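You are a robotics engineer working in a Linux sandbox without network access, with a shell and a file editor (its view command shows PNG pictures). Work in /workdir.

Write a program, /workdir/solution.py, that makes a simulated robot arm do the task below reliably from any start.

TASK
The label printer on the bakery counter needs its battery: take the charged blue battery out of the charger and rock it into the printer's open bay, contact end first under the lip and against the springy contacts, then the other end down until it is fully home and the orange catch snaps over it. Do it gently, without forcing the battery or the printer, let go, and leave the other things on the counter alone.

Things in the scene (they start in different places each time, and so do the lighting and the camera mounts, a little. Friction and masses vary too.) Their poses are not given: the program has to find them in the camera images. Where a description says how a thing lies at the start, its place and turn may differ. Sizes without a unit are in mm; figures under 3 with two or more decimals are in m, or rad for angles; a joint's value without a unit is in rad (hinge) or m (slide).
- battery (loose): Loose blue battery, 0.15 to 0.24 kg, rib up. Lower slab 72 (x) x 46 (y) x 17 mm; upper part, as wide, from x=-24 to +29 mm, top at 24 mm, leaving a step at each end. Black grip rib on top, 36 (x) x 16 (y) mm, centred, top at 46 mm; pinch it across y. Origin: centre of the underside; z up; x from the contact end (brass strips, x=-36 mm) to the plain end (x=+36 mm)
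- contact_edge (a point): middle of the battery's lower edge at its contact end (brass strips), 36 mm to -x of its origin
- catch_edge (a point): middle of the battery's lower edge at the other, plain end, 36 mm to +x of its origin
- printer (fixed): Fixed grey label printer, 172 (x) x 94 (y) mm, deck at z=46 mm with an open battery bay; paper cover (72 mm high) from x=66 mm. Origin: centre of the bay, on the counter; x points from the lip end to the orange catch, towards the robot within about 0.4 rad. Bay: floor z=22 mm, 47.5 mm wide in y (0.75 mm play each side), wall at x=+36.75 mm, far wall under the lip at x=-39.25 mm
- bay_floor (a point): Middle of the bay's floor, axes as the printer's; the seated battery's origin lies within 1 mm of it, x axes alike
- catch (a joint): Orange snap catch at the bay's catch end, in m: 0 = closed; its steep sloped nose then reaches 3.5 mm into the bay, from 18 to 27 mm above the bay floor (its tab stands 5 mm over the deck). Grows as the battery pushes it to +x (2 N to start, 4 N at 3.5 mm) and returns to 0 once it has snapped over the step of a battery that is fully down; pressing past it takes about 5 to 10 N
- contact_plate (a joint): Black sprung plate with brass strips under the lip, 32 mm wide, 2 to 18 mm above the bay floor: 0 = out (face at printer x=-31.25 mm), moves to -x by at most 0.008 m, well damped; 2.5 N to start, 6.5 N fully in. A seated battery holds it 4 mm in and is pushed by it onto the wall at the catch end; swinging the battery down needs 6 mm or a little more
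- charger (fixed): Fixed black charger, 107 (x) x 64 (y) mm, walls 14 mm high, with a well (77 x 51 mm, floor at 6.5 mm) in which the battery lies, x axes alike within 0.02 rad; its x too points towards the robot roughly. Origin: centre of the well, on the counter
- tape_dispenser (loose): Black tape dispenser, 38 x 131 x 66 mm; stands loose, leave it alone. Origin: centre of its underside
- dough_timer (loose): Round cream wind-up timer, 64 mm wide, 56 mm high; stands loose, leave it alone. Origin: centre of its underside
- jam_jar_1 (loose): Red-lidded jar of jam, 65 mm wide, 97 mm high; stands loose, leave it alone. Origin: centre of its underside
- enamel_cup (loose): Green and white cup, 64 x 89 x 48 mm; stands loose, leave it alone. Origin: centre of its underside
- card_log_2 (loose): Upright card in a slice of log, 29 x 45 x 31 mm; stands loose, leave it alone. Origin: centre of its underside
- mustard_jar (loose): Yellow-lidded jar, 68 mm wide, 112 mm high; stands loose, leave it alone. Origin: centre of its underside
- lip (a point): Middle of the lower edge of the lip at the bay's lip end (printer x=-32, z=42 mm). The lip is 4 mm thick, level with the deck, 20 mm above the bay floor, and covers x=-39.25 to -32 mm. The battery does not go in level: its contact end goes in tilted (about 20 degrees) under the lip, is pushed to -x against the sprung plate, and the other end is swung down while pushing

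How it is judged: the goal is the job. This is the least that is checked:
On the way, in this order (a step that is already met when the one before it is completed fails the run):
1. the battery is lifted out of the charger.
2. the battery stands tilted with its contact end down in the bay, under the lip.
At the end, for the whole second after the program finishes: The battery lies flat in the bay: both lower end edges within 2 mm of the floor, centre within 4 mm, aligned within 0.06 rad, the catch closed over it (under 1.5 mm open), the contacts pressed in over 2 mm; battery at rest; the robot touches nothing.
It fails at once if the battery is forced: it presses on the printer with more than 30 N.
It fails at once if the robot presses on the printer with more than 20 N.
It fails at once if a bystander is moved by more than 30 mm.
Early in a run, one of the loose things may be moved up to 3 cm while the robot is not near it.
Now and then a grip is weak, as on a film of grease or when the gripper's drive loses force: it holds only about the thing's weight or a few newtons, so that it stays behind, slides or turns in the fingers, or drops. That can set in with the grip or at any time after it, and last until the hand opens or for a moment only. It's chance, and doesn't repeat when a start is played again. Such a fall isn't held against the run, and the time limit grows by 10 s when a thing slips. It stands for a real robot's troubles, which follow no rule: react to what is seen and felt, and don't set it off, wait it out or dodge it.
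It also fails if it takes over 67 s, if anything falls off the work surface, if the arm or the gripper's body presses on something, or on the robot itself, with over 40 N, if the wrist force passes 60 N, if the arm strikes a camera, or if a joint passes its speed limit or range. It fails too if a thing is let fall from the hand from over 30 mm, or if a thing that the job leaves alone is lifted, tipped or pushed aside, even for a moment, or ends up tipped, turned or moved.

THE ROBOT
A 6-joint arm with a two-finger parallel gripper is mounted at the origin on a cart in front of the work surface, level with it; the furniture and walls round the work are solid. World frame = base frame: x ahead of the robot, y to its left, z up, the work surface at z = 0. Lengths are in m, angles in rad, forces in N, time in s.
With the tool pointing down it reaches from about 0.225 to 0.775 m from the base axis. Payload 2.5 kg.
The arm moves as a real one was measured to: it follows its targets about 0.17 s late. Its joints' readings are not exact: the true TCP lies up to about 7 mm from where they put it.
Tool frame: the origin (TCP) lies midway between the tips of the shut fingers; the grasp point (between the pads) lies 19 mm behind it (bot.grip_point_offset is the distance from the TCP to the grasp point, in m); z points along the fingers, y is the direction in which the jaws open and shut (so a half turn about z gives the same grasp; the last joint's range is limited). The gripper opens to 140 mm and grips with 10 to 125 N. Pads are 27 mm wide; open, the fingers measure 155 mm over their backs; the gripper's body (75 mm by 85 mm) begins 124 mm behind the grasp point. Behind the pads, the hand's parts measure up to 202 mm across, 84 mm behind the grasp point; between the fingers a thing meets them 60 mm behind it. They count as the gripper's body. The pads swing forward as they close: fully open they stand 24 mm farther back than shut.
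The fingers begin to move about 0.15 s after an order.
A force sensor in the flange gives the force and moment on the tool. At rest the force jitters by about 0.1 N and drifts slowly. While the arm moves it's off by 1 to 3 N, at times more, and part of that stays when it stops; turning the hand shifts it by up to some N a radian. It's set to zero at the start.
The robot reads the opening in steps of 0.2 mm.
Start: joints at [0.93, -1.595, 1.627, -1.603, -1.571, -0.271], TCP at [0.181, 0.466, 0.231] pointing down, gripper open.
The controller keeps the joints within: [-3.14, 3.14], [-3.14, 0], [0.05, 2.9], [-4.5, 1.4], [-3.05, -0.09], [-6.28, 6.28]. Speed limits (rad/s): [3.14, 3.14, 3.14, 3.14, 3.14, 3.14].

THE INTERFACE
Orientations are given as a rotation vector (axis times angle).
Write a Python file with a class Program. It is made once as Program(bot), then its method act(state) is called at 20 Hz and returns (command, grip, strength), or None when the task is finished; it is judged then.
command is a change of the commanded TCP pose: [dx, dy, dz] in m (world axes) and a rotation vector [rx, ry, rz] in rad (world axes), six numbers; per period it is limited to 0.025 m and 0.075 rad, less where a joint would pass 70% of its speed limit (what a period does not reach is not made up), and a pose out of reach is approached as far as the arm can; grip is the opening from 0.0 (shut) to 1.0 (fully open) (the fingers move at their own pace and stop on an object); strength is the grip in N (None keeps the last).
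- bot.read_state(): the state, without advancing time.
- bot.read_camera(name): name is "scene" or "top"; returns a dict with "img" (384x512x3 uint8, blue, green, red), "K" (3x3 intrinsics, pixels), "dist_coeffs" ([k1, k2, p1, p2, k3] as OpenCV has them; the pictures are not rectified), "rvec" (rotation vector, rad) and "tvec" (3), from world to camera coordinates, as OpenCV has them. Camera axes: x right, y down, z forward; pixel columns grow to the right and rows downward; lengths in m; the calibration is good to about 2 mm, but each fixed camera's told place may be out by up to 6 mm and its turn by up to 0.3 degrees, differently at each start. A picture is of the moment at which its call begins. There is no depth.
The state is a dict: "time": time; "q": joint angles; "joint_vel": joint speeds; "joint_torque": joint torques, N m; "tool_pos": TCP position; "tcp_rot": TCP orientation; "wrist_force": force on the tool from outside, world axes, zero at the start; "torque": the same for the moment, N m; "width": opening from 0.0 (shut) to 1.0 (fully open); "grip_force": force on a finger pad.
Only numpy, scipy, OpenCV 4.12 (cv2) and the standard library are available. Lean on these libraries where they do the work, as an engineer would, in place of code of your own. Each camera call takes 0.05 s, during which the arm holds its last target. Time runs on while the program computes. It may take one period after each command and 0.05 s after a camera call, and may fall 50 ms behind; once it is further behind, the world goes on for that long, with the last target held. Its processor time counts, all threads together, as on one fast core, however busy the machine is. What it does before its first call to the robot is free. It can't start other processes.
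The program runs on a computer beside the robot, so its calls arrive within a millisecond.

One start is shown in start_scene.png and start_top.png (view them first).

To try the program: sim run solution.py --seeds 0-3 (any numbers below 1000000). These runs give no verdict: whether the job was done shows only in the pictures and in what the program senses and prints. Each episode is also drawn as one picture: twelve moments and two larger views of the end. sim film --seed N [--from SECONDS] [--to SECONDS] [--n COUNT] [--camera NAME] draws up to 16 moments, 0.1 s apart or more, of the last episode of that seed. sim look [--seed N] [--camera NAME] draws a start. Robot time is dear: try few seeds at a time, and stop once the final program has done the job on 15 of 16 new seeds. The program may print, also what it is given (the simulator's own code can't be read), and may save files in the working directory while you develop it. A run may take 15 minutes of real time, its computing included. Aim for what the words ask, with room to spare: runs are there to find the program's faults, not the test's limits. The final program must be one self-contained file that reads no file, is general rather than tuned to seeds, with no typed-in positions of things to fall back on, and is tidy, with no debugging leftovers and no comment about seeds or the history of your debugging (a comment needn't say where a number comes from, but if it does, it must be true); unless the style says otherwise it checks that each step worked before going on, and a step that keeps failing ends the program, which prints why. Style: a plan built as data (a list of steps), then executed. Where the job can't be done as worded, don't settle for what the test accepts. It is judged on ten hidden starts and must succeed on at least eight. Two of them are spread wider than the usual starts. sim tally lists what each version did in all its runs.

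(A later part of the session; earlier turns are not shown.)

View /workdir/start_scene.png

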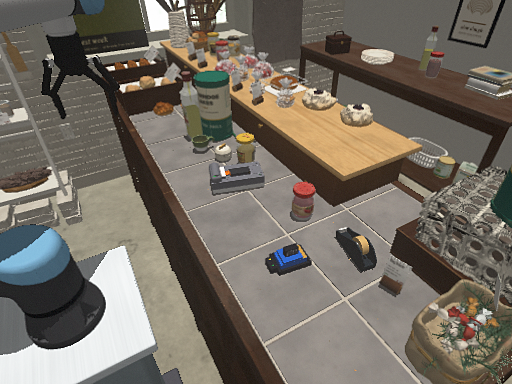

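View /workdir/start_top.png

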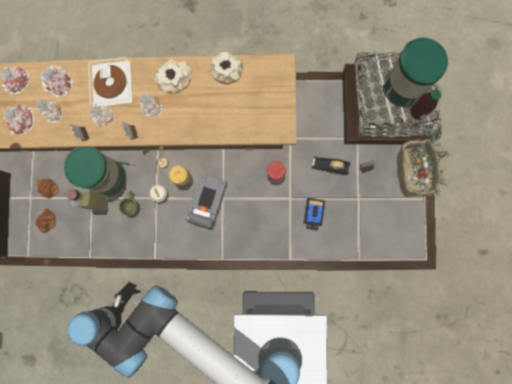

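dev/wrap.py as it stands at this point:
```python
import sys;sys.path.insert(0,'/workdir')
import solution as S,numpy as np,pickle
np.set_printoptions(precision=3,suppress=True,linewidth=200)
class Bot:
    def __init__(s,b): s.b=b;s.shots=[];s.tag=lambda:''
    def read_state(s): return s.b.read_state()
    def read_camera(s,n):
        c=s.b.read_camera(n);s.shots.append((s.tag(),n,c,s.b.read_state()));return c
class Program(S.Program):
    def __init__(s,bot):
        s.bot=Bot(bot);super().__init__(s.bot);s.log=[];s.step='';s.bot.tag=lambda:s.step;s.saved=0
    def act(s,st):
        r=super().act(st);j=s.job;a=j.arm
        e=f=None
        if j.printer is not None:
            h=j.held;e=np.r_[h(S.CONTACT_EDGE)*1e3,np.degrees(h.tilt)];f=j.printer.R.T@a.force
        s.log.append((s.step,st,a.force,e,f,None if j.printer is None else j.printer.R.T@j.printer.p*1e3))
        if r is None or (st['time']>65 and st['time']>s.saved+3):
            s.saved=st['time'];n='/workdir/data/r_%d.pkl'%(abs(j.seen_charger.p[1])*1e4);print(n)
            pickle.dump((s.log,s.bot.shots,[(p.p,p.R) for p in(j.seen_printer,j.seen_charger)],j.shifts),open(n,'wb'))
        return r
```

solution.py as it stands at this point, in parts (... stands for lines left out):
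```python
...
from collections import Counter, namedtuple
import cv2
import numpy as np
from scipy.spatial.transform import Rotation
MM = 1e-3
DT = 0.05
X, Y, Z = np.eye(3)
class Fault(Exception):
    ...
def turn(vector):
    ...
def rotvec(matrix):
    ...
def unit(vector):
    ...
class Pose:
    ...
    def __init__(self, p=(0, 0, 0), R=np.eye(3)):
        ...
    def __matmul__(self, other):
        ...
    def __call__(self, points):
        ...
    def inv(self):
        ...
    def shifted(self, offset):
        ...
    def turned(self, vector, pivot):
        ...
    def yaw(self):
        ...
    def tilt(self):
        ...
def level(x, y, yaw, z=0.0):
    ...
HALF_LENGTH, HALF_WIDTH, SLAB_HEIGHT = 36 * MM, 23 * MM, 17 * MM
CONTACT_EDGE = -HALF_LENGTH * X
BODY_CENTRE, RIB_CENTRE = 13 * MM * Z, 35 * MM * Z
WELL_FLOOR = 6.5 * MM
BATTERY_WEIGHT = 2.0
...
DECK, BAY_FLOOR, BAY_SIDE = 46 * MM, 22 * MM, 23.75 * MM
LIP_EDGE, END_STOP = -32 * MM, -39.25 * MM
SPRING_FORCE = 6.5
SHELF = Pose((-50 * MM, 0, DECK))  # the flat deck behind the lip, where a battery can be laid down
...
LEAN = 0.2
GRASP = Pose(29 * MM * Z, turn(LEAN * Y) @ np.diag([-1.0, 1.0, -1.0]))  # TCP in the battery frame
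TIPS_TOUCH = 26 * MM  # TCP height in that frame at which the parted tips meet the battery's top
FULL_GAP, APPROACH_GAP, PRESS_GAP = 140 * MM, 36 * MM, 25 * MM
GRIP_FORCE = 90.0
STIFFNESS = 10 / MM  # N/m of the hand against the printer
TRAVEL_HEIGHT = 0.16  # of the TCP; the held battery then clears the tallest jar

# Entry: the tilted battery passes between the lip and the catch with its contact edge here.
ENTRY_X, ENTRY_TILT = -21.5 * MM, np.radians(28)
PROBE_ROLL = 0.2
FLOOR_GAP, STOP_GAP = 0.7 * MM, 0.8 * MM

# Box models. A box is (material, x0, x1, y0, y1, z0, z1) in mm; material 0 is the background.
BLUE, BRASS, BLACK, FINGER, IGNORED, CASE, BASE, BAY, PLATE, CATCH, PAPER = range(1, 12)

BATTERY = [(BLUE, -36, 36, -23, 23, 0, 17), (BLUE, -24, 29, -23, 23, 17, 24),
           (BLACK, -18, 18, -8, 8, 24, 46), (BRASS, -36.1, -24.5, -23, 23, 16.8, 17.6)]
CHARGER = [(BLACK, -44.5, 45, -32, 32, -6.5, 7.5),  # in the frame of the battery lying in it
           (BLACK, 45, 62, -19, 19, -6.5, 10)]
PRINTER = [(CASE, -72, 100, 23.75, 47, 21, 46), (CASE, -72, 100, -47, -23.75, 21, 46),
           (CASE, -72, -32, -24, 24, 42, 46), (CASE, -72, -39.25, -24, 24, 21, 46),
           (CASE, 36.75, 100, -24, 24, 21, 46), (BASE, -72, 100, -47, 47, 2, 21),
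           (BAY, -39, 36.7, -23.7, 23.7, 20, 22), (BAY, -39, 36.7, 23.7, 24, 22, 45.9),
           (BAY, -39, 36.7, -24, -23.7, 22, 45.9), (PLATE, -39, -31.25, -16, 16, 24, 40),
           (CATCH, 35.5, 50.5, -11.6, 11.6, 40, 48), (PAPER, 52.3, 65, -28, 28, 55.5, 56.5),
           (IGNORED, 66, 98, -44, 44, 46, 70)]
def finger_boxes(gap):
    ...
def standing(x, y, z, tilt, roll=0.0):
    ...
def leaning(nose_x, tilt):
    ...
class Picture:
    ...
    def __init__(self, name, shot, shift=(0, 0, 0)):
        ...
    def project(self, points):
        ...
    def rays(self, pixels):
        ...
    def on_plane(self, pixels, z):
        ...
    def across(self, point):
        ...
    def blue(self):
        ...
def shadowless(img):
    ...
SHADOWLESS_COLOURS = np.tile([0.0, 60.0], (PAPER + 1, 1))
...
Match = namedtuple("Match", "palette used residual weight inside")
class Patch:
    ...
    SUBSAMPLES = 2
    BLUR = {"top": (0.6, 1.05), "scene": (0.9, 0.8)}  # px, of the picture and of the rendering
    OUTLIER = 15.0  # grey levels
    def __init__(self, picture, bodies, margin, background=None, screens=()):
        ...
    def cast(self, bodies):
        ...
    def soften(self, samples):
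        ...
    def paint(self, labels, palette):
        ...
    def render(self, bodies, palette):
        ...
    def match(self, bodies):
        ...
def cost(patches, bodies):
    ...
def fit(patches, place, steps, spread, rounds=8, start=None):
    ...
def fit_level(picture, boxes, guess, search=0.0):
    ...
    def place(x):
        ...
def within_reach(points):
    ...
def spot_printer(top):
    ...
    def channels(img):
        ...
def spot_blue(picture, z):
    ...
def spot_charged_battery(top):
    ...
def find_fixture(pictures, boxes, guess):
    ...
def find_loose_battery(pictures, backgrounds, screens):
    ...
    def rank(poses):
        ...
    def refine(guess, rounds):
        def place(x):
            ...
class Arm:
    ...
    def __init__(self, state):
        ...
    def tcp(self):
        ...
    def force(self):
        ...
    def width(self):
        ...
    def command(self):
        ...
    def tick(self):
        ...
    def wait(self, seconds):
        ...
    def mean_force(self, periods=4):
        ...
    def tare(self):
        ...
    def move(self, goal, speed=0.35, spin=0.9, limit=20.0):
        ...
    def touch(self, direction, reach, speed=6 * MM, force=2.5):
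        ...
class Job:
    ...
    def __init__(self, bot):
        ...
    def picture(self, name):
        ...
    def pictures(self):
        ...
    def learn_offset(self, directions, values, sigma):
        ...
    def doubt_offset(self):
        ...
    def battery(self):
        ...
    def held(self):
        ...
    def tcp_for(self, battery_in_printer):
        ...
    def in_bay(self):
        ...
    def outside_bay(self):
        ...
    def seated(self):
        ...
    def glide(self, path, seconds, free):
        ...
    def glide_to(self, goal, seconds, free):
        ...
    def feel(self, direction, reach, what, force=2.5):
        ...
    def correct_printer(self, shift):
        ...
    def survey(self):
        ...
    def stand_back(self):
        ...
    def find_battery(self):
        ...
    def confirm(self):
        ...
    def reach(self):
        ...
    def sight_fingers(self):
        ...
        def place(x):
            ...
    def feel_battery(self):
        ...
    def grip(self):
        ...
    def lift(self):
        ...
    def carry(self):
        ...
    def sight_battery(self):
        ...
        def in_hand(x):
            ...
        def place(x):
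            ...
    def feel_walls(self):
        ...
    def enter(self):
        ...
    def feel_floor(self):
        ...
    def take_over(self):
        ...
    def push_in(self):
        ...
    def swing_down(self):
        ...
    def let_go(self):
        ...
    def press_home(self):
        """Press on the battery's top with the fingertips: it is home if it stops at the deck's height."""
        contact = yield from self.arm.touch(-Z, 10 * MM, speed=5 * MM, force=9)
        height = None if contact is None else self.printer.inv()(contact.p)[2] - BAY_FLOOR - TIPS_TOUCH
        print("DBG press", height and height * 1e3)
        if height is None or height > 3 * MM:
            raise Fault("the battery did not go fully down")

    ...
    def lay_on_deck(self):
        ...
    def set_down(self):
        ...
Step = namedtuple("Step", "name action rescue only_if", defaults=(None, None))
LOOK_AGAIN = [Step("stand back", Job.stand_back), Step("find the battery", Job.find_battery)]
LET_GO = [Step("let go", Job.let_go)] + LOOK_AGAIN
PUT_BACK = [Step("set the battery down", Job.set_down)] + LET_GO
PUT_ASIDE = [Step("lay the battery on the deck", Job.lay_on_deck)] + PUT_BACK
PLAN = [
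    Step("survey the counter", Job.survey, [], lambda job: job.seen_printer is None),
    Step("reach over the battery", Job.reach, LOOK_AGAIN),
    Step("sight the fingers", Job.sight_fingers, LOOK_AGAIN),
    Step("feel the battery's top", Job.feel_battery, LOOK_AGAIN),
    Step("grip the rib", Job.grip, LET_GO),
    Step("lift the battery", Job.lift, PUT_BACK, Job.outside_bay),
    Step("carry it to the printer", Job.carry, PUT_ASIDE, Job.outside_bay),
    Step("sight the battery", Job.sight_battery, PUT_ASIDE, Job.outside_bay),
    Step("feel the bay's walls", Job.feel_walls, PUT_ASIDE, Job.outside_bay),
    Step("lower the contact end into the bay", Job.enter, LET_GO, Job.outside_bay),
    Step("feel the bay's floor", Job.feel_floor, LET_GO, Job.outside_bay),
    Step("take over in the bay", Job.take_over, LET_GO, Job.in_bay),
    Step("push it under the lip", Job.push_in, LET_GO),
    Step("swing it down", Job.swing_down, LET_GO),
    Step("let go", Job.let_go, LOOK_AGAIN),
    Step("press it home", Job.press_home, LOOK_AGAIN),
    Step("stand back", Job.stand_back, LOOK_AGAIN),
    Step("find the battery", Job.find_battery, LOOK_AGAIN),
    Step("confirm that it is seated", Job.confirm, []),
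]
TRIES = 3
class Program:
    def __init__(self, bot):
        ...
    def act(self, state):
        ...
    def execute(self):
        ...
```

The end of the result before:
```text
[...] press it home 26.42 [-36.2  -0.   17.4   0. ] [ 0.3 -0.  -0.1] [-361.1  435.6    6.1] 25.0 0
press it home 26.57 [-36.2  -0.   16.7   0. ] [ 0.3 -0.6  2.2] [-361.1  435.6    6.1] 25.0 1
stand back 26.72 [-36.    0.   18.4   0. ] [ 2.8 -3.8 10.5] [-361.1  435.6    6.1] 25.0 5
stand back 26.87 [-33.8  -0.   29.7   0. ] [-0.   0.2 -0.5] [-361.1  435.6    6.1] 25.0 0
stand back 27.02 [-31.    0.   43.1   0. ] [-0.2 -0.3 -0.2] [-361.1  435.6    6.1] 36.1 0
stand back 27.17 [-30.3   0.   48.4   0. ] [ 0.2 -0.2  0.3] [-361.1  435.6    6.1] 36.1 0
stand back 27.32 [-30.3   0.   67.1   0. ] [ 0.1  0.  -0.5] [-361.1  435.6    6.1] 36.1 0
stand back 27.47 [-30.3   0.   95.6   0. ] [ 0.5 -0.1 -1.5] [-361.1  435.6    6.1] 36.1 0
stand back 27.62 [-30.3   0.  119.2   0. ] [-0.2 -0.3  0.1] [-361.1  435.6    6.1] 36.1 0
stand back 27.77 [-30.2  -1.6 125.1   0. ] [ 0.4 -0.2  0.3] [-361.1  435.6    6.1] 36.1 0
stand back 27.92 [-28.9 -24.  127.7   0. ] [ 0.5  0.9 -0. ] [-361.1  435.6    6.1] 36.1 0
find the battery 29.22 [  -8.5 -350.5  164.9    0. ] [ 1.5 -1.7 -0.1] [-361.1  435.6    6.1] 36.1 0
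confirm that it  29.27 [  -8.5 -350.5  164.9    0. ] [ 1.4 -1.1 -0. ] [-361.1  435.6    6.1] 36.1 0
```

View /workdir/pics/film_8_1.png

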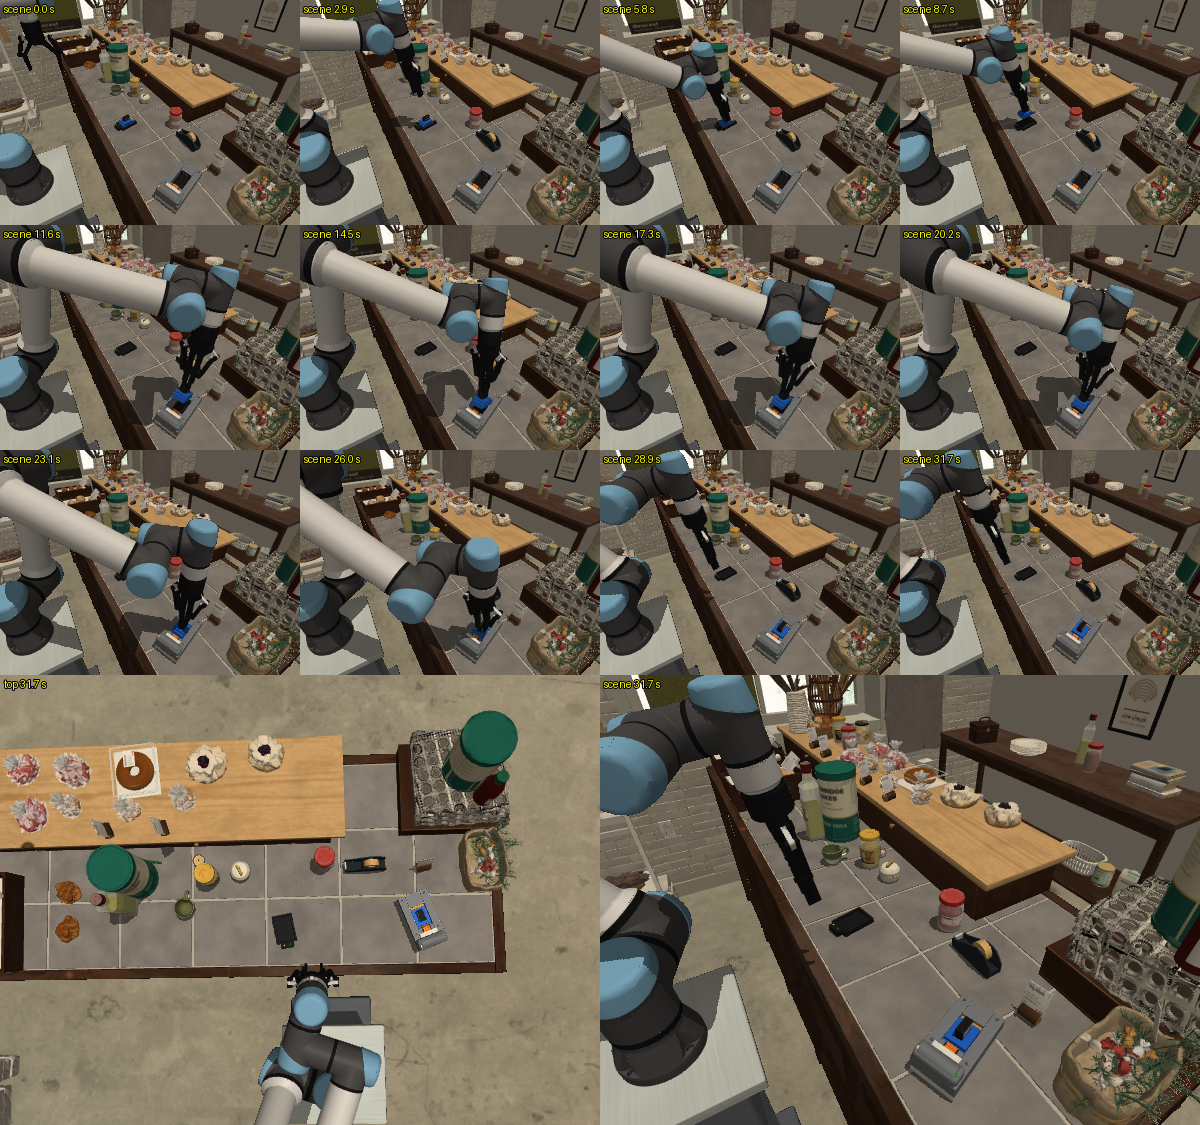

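```bash
cd /workdir; cat > dev/pl.py <<'E'
import pickle,sys,numpy as np,cv2
sys.path.insert(0,'/workdir');from solution import *
np.set_printoptions(precision=2,suppress=True,linewidth=200)
for fn in sys.argv[1:]:
    log,_,(P,C),_=pickle.load(open(fn,'rb'));R=P[1];last=[l for l in log if l[0]=='let go'][-1];Pr=Pose(R@last[5]*1e-3,R)
    for i,(tag,st,F,e,f,p) in enumerate(log):
        if tag[:4] in('push','swin') and (i%4==0 or f[0]>6.9):
            h=Pr.inv()@Pose(st['tool_pos'],turn(st['tcp_rot']))@GRASP.inv()
            print(tag[:5],round(st['time'],2),'nose',h(CONTACT_EDGE+SLAB_HEIGHT*Z)[:2]*1e3,'z %.2f tilt %.1f'%(h(CONTACT_EDGE)[2]*1e3,np.degrees(h.tilt)),'cmd %.2f'%(e[0]-17*np.sin(np.radians(e[3]))+p[0]-last[5][0]),f)
E
python3 dev/pl.py data/r_206.pkl data/r_1449.pkl
```

```text
push  20.23 nose [-28.88   0.15] z 21.52 tilt 28.0 cmd -28.92 [0.52 1.18 4.79]
push  20.43 nose [-28.85   0.17] z 21.74 tilt 28.0 cmd -29.45 [-0.36  0.58  0.27]
push  20.63 nose [-29.51   0.16] z 22.43 tilt 28.0 cmd -31.58 [-0.17  0.53 -0.31]
push  20.83 nose [-31.15   0.19] z 22.48 tilt 28.1 cmd -33.68 [3.07 0.83 1.27]
push  21.03 nose [-32.77   0.17] z 22.45 tilt 28.1 cmd -34.88 [4.04 0.59 0.79]
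push  21.23 nose [-34.04   0.16] z 22.45 tilt 28.1 cmd -36.08 [4.31 0.57 1.27]
push  21.43 nose [-35.16   0.15] z 22.43 tilt 28.1 cmd -37.28 [5.19 0.7  1.04]
push  21.63 nose [-36.27   0.15] z 22.43 tilt 28.1 cmd -38.48 [5.53 0.75 1.03]
push  21.83 nose [-37.38   0.14] z 22.42 tilt 28.1 cmd -39.68 [6.21 0.3  1.47]
push  22.03 nose [-38.5    0.13] z 22.41 tilt 28.1 cmd -40.88 [6.72 0.54 2.01]
push  22.13 nose [-39.05   0.13] z 22.40 tilt 28.2 cmd -41.48 [7.04 0.79 1.89]
push  22.18 nose [-39.28   0.13] z 22.39 tilt 28.2 cmd -41.78 [8.07 0.65 1.86]
push  22.23 nose [-39.4    0.13] z 22.37 tilt 28.2 cmd -42.08 [9.49 0.86 2.51]
push  22.28 nose [-39.52   0.13] z 22.33 tilt 28.2 cmd -42.38 [10.16  0.85  2.55]
swing 22.33 nose [-39.63   0.12] z 22.30 tilt 28.2 cmd -39.42 [11.42  0.74  2.76]
swing 22.38 nose [-39.73   0.11] z 22.28 tilt 28.2 cmd -39.10 [11.98  0.98  3.02]
swing 22.43 nose [-39.53   0.01] z 22.27 tilt 28.2 cmd -38.77 [ 9.48 -0.05  1.97]
swing 22.63 nose [-38.04   0.09] z 22.24 tilt 28.1 cmd -38.45 [ 5.05  0.01 -0.93]
swing 22.83 nose [-37.46   0.11] z 22.16 tilt 26.8 cmd -38.45 [ 5.04 -0.67 -0.85]
swing 23.03 nose [-37.34   0.11] z 22.14 tilt 25.0 cmd -38.45 [ 5.3   0.21 -1.03]
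swing 23.23 nose [-37.32   0.1 ] z 22.11 tilt 23.2 cmd -38.45 [ 5.33 -0.09 -0.41]
swing 23.43 nose [-37.31   0.11] z 22.07 tilt 21.4 cmd -38.45 [ 5.03 -0.17 -0.36]
swing 23.63 nose [-37.29   0.12] z 22.04 tilt 19.6 cmd -38.45 [ 4.78  0.29 -0.49]
swing 23.83 nose [-37.6    0.12] z 22.22 tilt 17.8 cmd -38.45 [2.88 0.44 2.18]
swing 24.03 nose [-37.81   0.1 ] z 22.38 tilt 16.0 cmd -38.45 [2.62 0.74 2.81]
swing 24.23 nose [-37.95   0.05] z 22.60 tilt 14.1 cmd -38.45 [ 2.13 -0.15  2.51]
swing 24.43 nose [-37.87   0.05] z 22.38 tilt 12.3 cmd -38.45 [2.32 0.33 3.02]
swing 24.63 nose [-37.8    0.03] z 22.29 tilt 10.6 cmd -38.45 [ 3.01 -0.35  2.17]
swing 24.83 nose [-37.75   0.02] z 22.22 tilt 8.8 cmd -38.45 [ 3.11 -0.57  2.03]
swing 25.03 nose [-37.67   0.01] z 22.11 tilt 7.0 cmd -38.45 [ 2.82 -0.8   1.56]
swing 25.23 nose [-37.62  -0.02] z 22.04 tilt 5.2 cmd -38.45 [ 2.64 -0.33  1.61]
swing 25.43 nose [-37.59  -0.03] z 21.99 tilt 3.4 cmd -38.45 [ 3.22 -1.18  1.74]
swing 25.63 nose [-37.59  -0.04] z 21.95 tilt 1.6 cmd -38.45 [ 3.35 -0.58  2.23]
swing 25.83 nose [-37.37  -0.07] z 22.02 tilt 0.3 cmd -37.35 [ 2.86 -0.83  2.62]
swing 26.03 nose [-36.63  -0.05] z 22.12 tilt 0.1 cmd -36.25 [ 2.05 -0.97  2.84]
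push  19.27 nose [-30.23   0.02] z 21.43 tilt 28.0 cmd -30.27 [ 1.31 -0.44  5.37]
push  19.47 nose [-30.4   -0.13] z 22.16 tilt 28.0 cmd -31.87 [ 0.48  1.19 -0.86]
push  19.67 nose [-31.43  -0.12] z 22.45 tilt 28.1 cmd -34.00 [ 3.69  0.75 -1.21]
push  19.87 nose [-33.31  -0.13] z 22.45 tilt 28.1 cmd -35.64 [ 4.37  0.73 -1.29]
push  20.07 nose [-34.83  -0.13] z 22.44 tilt 28.1 cmd -36.84 [ 5.55  0.47 -0.66]
push  20.27 nose [-36.01  -0.14] z 22.45 tilt 28.1 cmd -38.04 [ 5.45  0.2  -0.98]
push  20.47 nose [-37.12  -0.13] z 22.46 tilt 28.1 cmd -39.24 [ 6.12  0.47 -0.72]
push  20.67 nose [-38.25  -0.13] z 22.46 tilt 28.1 cmd -40.44 [ 6.54  0.44 -0.49]
push  20.77 nose [-38.82  -0.13] z 22.46 tilt 28.1 cmd -41.04 [6.94 0.53 0.22]
push  20.82 nose [-39.09  -0.12] z 22.46 tilt 28.1 cmd -41.34 [ 7.2   0.54 -0.05]
push  20.87 nose [-39.36  -0.12] z 22.45 tilt 28.1 cmd -41.64 [7.94 0.6  0.28]
push  20.92 nose [-39.49  -0.11] z 22.46 tilt 28.2 cmd -41.94 [9.58 0.01 0.66]
push  20.97 nose [-39.6  -0.1] z 22.47 tilt 28.2 cmd -42.24 [10.32 -0.1   1.48]
swing 21.02 nose [-39.71  -0.1 ] z 22.50 tilt 28.2 cmd -39.47 [12.11 -0.06  2.12]
swing 21.07 nose [-39.81  -0.07] z 22.50 tilt 28.2 cmd -39.13 [12.82 -0.49  2.44]
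swing 21.12 nose [-39.58   0.01] z 22.50 tilt 28.2 cmd -38.79 [10.77  0.37  1.13]
swing 21.17 nose [-39.29  -0.  ] z 22.48 tilt 28.2 cmd -38.45 [ 7.59  0.69 -0.16]
swing 21.27 nose [-38.55  -0.04] z 22.48 tilt 28.1 cmd -38.45 [ 5.45  1.08 -0.94]
swing 21.47 nose [-37.7   -0.11] z 22.34 tilt 27.2 cmd -38.45 [ 5.9   1.04 -2.09]
swing 21.67 nose [-37.51  -0.13] z 22.26 tilt 25.5 cmd -38.45 [ 6.17  1.07 -2.19]
swing 21.87 nose [-37.48  -0.14] z 22.23 tilt 23.7 cmd -38.45 [ 6.34  1.27 -2.14]
swing 22.07 nose [-37.44  -0.15] z 22.22 tilt 21.9 cmd -38.45 [ 5.42  1.14 -2.66]
swing 22.27 nose [-37.46  -0.16] z 22.19 tilt 20.1 cmd -38.45 [ 5.73  1.29 -2.7 ]
swing 22.47 nose [-37.67  -0.12] z 22.31 tilt 18.2 cmd -38.45 [ 4.66  0.42 -0.1 ]
swing 22.67 nose [-37.83  -0.07] z 22.44 tilt 16.4 cmd -38.45 [4.06 0.77 0.08]
swing 22.87 nose [-37.92   0.01] z 22.50 tilt 14.6 cmd -38.45 [3.8  0.84 0.28]
swing 23.07 nose [-37.85  -0.01] z 22.39 tilt 12.8 cmd -38.45 [ 4.09  0.77 -1.69]
swing 23.27 nose [-37.76  -0.02] z 22.30 tilt 11.0 cmd -38.45 [ 4.52  1.66 -2.62]
swing 23.47 nose [-37.76  -0.03] z 22.29 tilt 9.2 cmd -38.45 [ 4.98  1.24 -1.51]
swing 23.67 nose [-37.73  -0.01] z 22.30 tilt 7.4 cmd -38.45 [ 5.57  1.51 -1.81]
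swing 23.87 nose [-37.71  -0.  ] z 22.27 tilt 5.6 cmd -38.45 [ 5.73  1.35 -2.04]
swing 24.07 nose [-37.58   0.04] z 22.22 tilt 3.8 cmd -38.45 [ 6.73  1.61 -2.53]
swing 24.17 nose [-37.51   0.05] z 22.17 tilt 2.9 cmd -38.45 [ 7.24  1.26 -2.3 ]
swing 24.22 nose [-37.49   0.06] z 22.17 tilt 2.5 cmd -38.45 [ 7.34  1.19 -2.39]
swing 24.27 nose [-37.47   0.05] z 22.14 tilt 2.0 cmd -38.45 [ 7.67  1.79 -2.32]
swing 24.32 nose [-37.45   0.05] z 22.13 tilt 1.6 cmd -38.45 [ 7.85  2.24 -2.67]
swing 24.37 nose [-37.44   0.05] z 22.12 tilt 1.1 cmd -38.17 [ 7.54  1.69 -2.75]
swing 24.42 nose [-37.41   0.07] z 22.12 tilt 0.8 cmd -37.90 [ 7.72  1.61 -2.77]
swing 24.47 nose [-37.36   0.12] z 22.15 tilt 0.5 cmd -37.62 [ 7.62  1.78 -2.48]
swing 24.67 nose [-36.73   0.12] z 22.23 tilt 0.1 cmd -36.52 [ 6.59  2.05 -2.77]
```

```bash
cd /workdir; python3 - <<'E'
s=open('solution.py').read()
s=s.replace("""FLOOR_GAP, STOP_GAP = 0.7 * MM, 0.8 * MM
""","""FLOOR_GAP = 0.8 * MM
STOP_GAP = 0.1 * MM  # as commanded; the spring pushes the arm back by about another millimetre
""")
s=s.replace("height > 3 * MM","height > 1.2 * MM")
open('solution.py','w').write(s)
E
sim run dev/wrap.py --seeds 10-15 | grep -v "^seed.*drawn"
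```

```text
seed 10: ran (31.26 s, 1.96 s of it while the program computed)
  peaks (forces smoothed over 0.04 s; joint_speed as a share of its limit): {'wrist_N': 13.5, 'joint_speed': 0.4}
  printed:
    DBG survey [0.541 0.194 0.   ] 2.8587020288708236 [ 0.514 -0.1    0.007] -2.8239815068031624 [array([4.676, 4.219, 0.   ]), array([3.564, 1.068, 0.   ])]
    DBG fingers [-3.823  1.322] 0.24954247
    DBG offset [-2.807 -8.501  4.522]
    DBG grip 0.011115 89.52260884609132 [0.399 0.756 3.488] [0. 0. 0.]
    DBG inhand [ 0.621  0.248 -1.752 -0.959 10.857] 0.09414542 88.90781186521053
    DBG offset [-3.896 -6.632  4.968]
    DBG walls [ 0.    -0.893  0.487]
    DBG floor 1.005524505802713
    DBG stop -0.052900795758351826 [11.155  0.525  2.737]
    DBG press -0.46504914342197085
    DBG found [0.54  0.193 0.024] 2.850461019633724 [-0.025 -0.017  1.   ] in printer [ 1.255  1.097 24.165] -0.00824100923709928
    The battery is seated.
    /workdir/data/r_1003.pkl
seed 11: ran (33.71 s, 1.81 s of it while the program computed)
  peaks (forces smoothed over 0.04 s; joint_speed as a share of its limit): {'wrist_N': 11.78, 'joint_speed': 0.29}
  printed:
    DBG survey [0.571 0.228 0.   ] 2.7657376967447145 [ 0.56  -0.21   0.007] 2.4195300091048977 [array([ 1.366, -3.184,  0.   ]), array([ 1.873, -2.068,  0.   ])]
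    DBG fingers [-6.625 -8.72 ] 0.19804025
    DBG offset [8.568 1.053 5.093]
    DBG grip 0.011115 90.35869954808277 [0.089 0.062 3.13 ] [0. 0. 0.]
    DBG inhand [  0.395  -1.991  -2.318   0.279 -14.46 ] 0.12225795 89.83125906622718
    DBG offset [7.831 4.339 6.088]
    DBG walls [-0.    -2.218 -1.231]
    DBG floor 0.9867494827738645
    DBG stop -0.3272078668143199 [11.269  1.554  2.656]
    DBG press 0.473586830976043
    DBG found [0.572 0.231 0.022] 2.735097899495663 [-0.052 -0.119  0.992] in printer [ 0.686 -3.282 21.668] -0.030639797249051196
    The battery is seated.
    /workdir/data/r_2098.pkl
seed 12: ran (31.29 s, 2.49 s of it while the program computed)
  peaks (forces smoothed over 0.04 s; joint_speed as a share of its limit): {'wrist_N': 15.25, 'joint_speed': 0.18}
  printed:
    DBG survey [ 0.558 -0.171  0.   ] 2.8845011788624397 [0.578 0.198 0.007] 2.494725448288437 [array([-1.413, -7.485,  0.   ]), array([-2.419, -9.004,  0.   ])]
    DBG fingers [-2.157 -3.   ] 0.24197513
    DBG offset [1.852 1.223 5.252]
    DBG grip 0.013338 50.12417256832123 [2.874 3.487 0.984] [0.754 0.998 0.   ]
    9.5 s: could not lift the battery: the hand ran into something
    9.5 s: could not set the battery down: the battery slipped out of the fingers
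    DBG found [0.576 0.197 0.007] 2.5127419224356506 [ 0.006 -0.012  1.   ] in printer [  75.664 -359.867    7.142] -0.37175925642678875
    DBG fingers [-0.245 -0.098] 0.23299271
    DBG offset [2.1   1.198 5.301]
    DBG grip 0.011115 90.39698112930637 [0.056 5.918 9.389] [1.168 1.605 0.   ]
    19.3 s: could not lift the battery: the hand ran into something
    DBG found [0.576 0.197 0.007] 2.5119513059299177 [ 0.003 -0.02   1.   ] in printer [  75.571 -359.923    7.061] -0.3725498729325222
    DBG fingers [-0.127  0.343] 0.22032851
    DBG offset [1.978 0.683 5.289]
    DBG grip 0.011115 90.48431517672725 [0.305 6.004 9.275] [1.262 1.733 0.   ]
    30.0 s: could not lift the battery: the hand ran into something
    Giving up after 3 tries.
    /workdir/data/r_1979.pkl
seed 13: ran (35.82 s, 1.92 s of it while the program computed)
  peaks (forces smoothed over 0.04 s; joint_speed as a share of its limit): {'wrist_N': 14.38, 'joint_speed': 0.27}
  printed:
    DBG survey [ 0.477 -0.122  0.   ] 2.9499952032702157 [0.562 0.331 0.007] 2.5681864147147317 [array([-6.111, -0.672,  0.   ]), array([-6.517,  0.266,  0.   ])]
    DBG fingers [-0.057 -3.831] 0.19544995
    DBG offset [ 2.567 -1.431  5.508]
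    DBG grip 0.011286000000000001 88.48919550931896 [0.46  0.928 2.792] [-0.086 -0.133  0.   ]
    DBG inhand [ -2.391   1.695  -0.376  -4.015 -29.144] 0.15711403 94.59061653553363
    DBG offset [ 6.75  -2.602  5.822]
    DBG walls [ 0.    -0.821  1.076]
    DBG floor 0.6187375454390943
    DBG stop -1.1084416841541331 [11.108  2.007  3.815]
    DBG press -2.744576006069241
    DBG found [ 0.477 -0.122  0.022] 2.942570879116853 [-0.021  0.002  1.   ] in printer [ 0.618 -0.789 22.189] -0.007424324153362651
    The battery is seated.
    /workdir/data/r_3314.pkl
seed 14: ran (32.37 s, 2.17 s of it while the program computed)
  peaks (forces smoothed over 0.04 s; joint_speed as a share of its limit): {'wrist_N': 12.03, 'joint_speed': 0.32}
  printed:
    DBG survey [ 0.613 -0.109  0.   ] -2.849345521278699 [0.624 0.093 0.007] 2.781661513864893 [array([0.848, 0.207, 0.   ]), array([ 1.592, -0.009,  0.   ])]
    DBG fingers [-6.698 -1.505] 0.19019103
    DBG offset [ 2.312 -7.437  5.35 ]
    DBG grip 0.011115 90.33100982766882 [0.864 0.678 3.239] [0.    0.001 0.   ]
    DBG inhand [ 0.477 -1.421 -1.086  0.542 18.644] 0.1791842 89.73380264199477
    DBG offset [ 1.96  -6.042  5.537]
    DBG walls [0.    0.074 0.456]
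    DBG floor 0.32006303142202364
    DBG stop -1.042223448466296 [11.753 -0.509  2.944]
    DBG press -0.2804691874407142
    DBG found [ 0.612 -0.109  0.023] -2.8354466966838254 [0.01  0.027 1.   ] in printer [ 1.636 -0.384 22.857] 0.013898824594873628
    The battery is seated.
    /workdir/data/r_932.pkl
seed 15: ran (32.77 s, 1.62 s of it while the program computed)
  peaks (forces smoothed over 0.04 s; joint_speed as a share of its limit): {'wrist_N': 14.12, 'joint_speed': 0.42}
  printed:
    DBG survey [0.469 0.253 0.   ] 2.774185755419579 [ 0.525 -0.278  0.007] -3.114488946806513 [array([ 3.755, -6.001,  0.   ]), array([ 0.558, -8.484,  0.   ])]
    DBG fingers [-4.594 -4.352] 0.24909693
    DBG offset [2.909 1.096 4.911]
    DBG grip 0.011115 89.6372602439078 [ 0.344 -0.058  4.102] [0. 0. 0.]
    DBG inhand [  1.733   1.014  -1.596  -0.389 -11.81 ] 0.09682578 89.04053902897431
    DBG offset [0.399 1.807 4.856]
    DBG walls [-0.    -2.4   -0.586]
    DBG floor 0.9897786660771589
    DBG stop -0.29380229758529464 [11.343 -0.181  3.084]
    DBG press 0.6359345805870831
    DBG found [0.467 0.252 0.025] 2.7740995278231098 [-0.01   0.005  1.   ] in printer [ 1.206  1.837 25.087] -8.622759646922128e-05
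    The battery is seated.
    /workdir/data/r_2784.pkl
6 run
```

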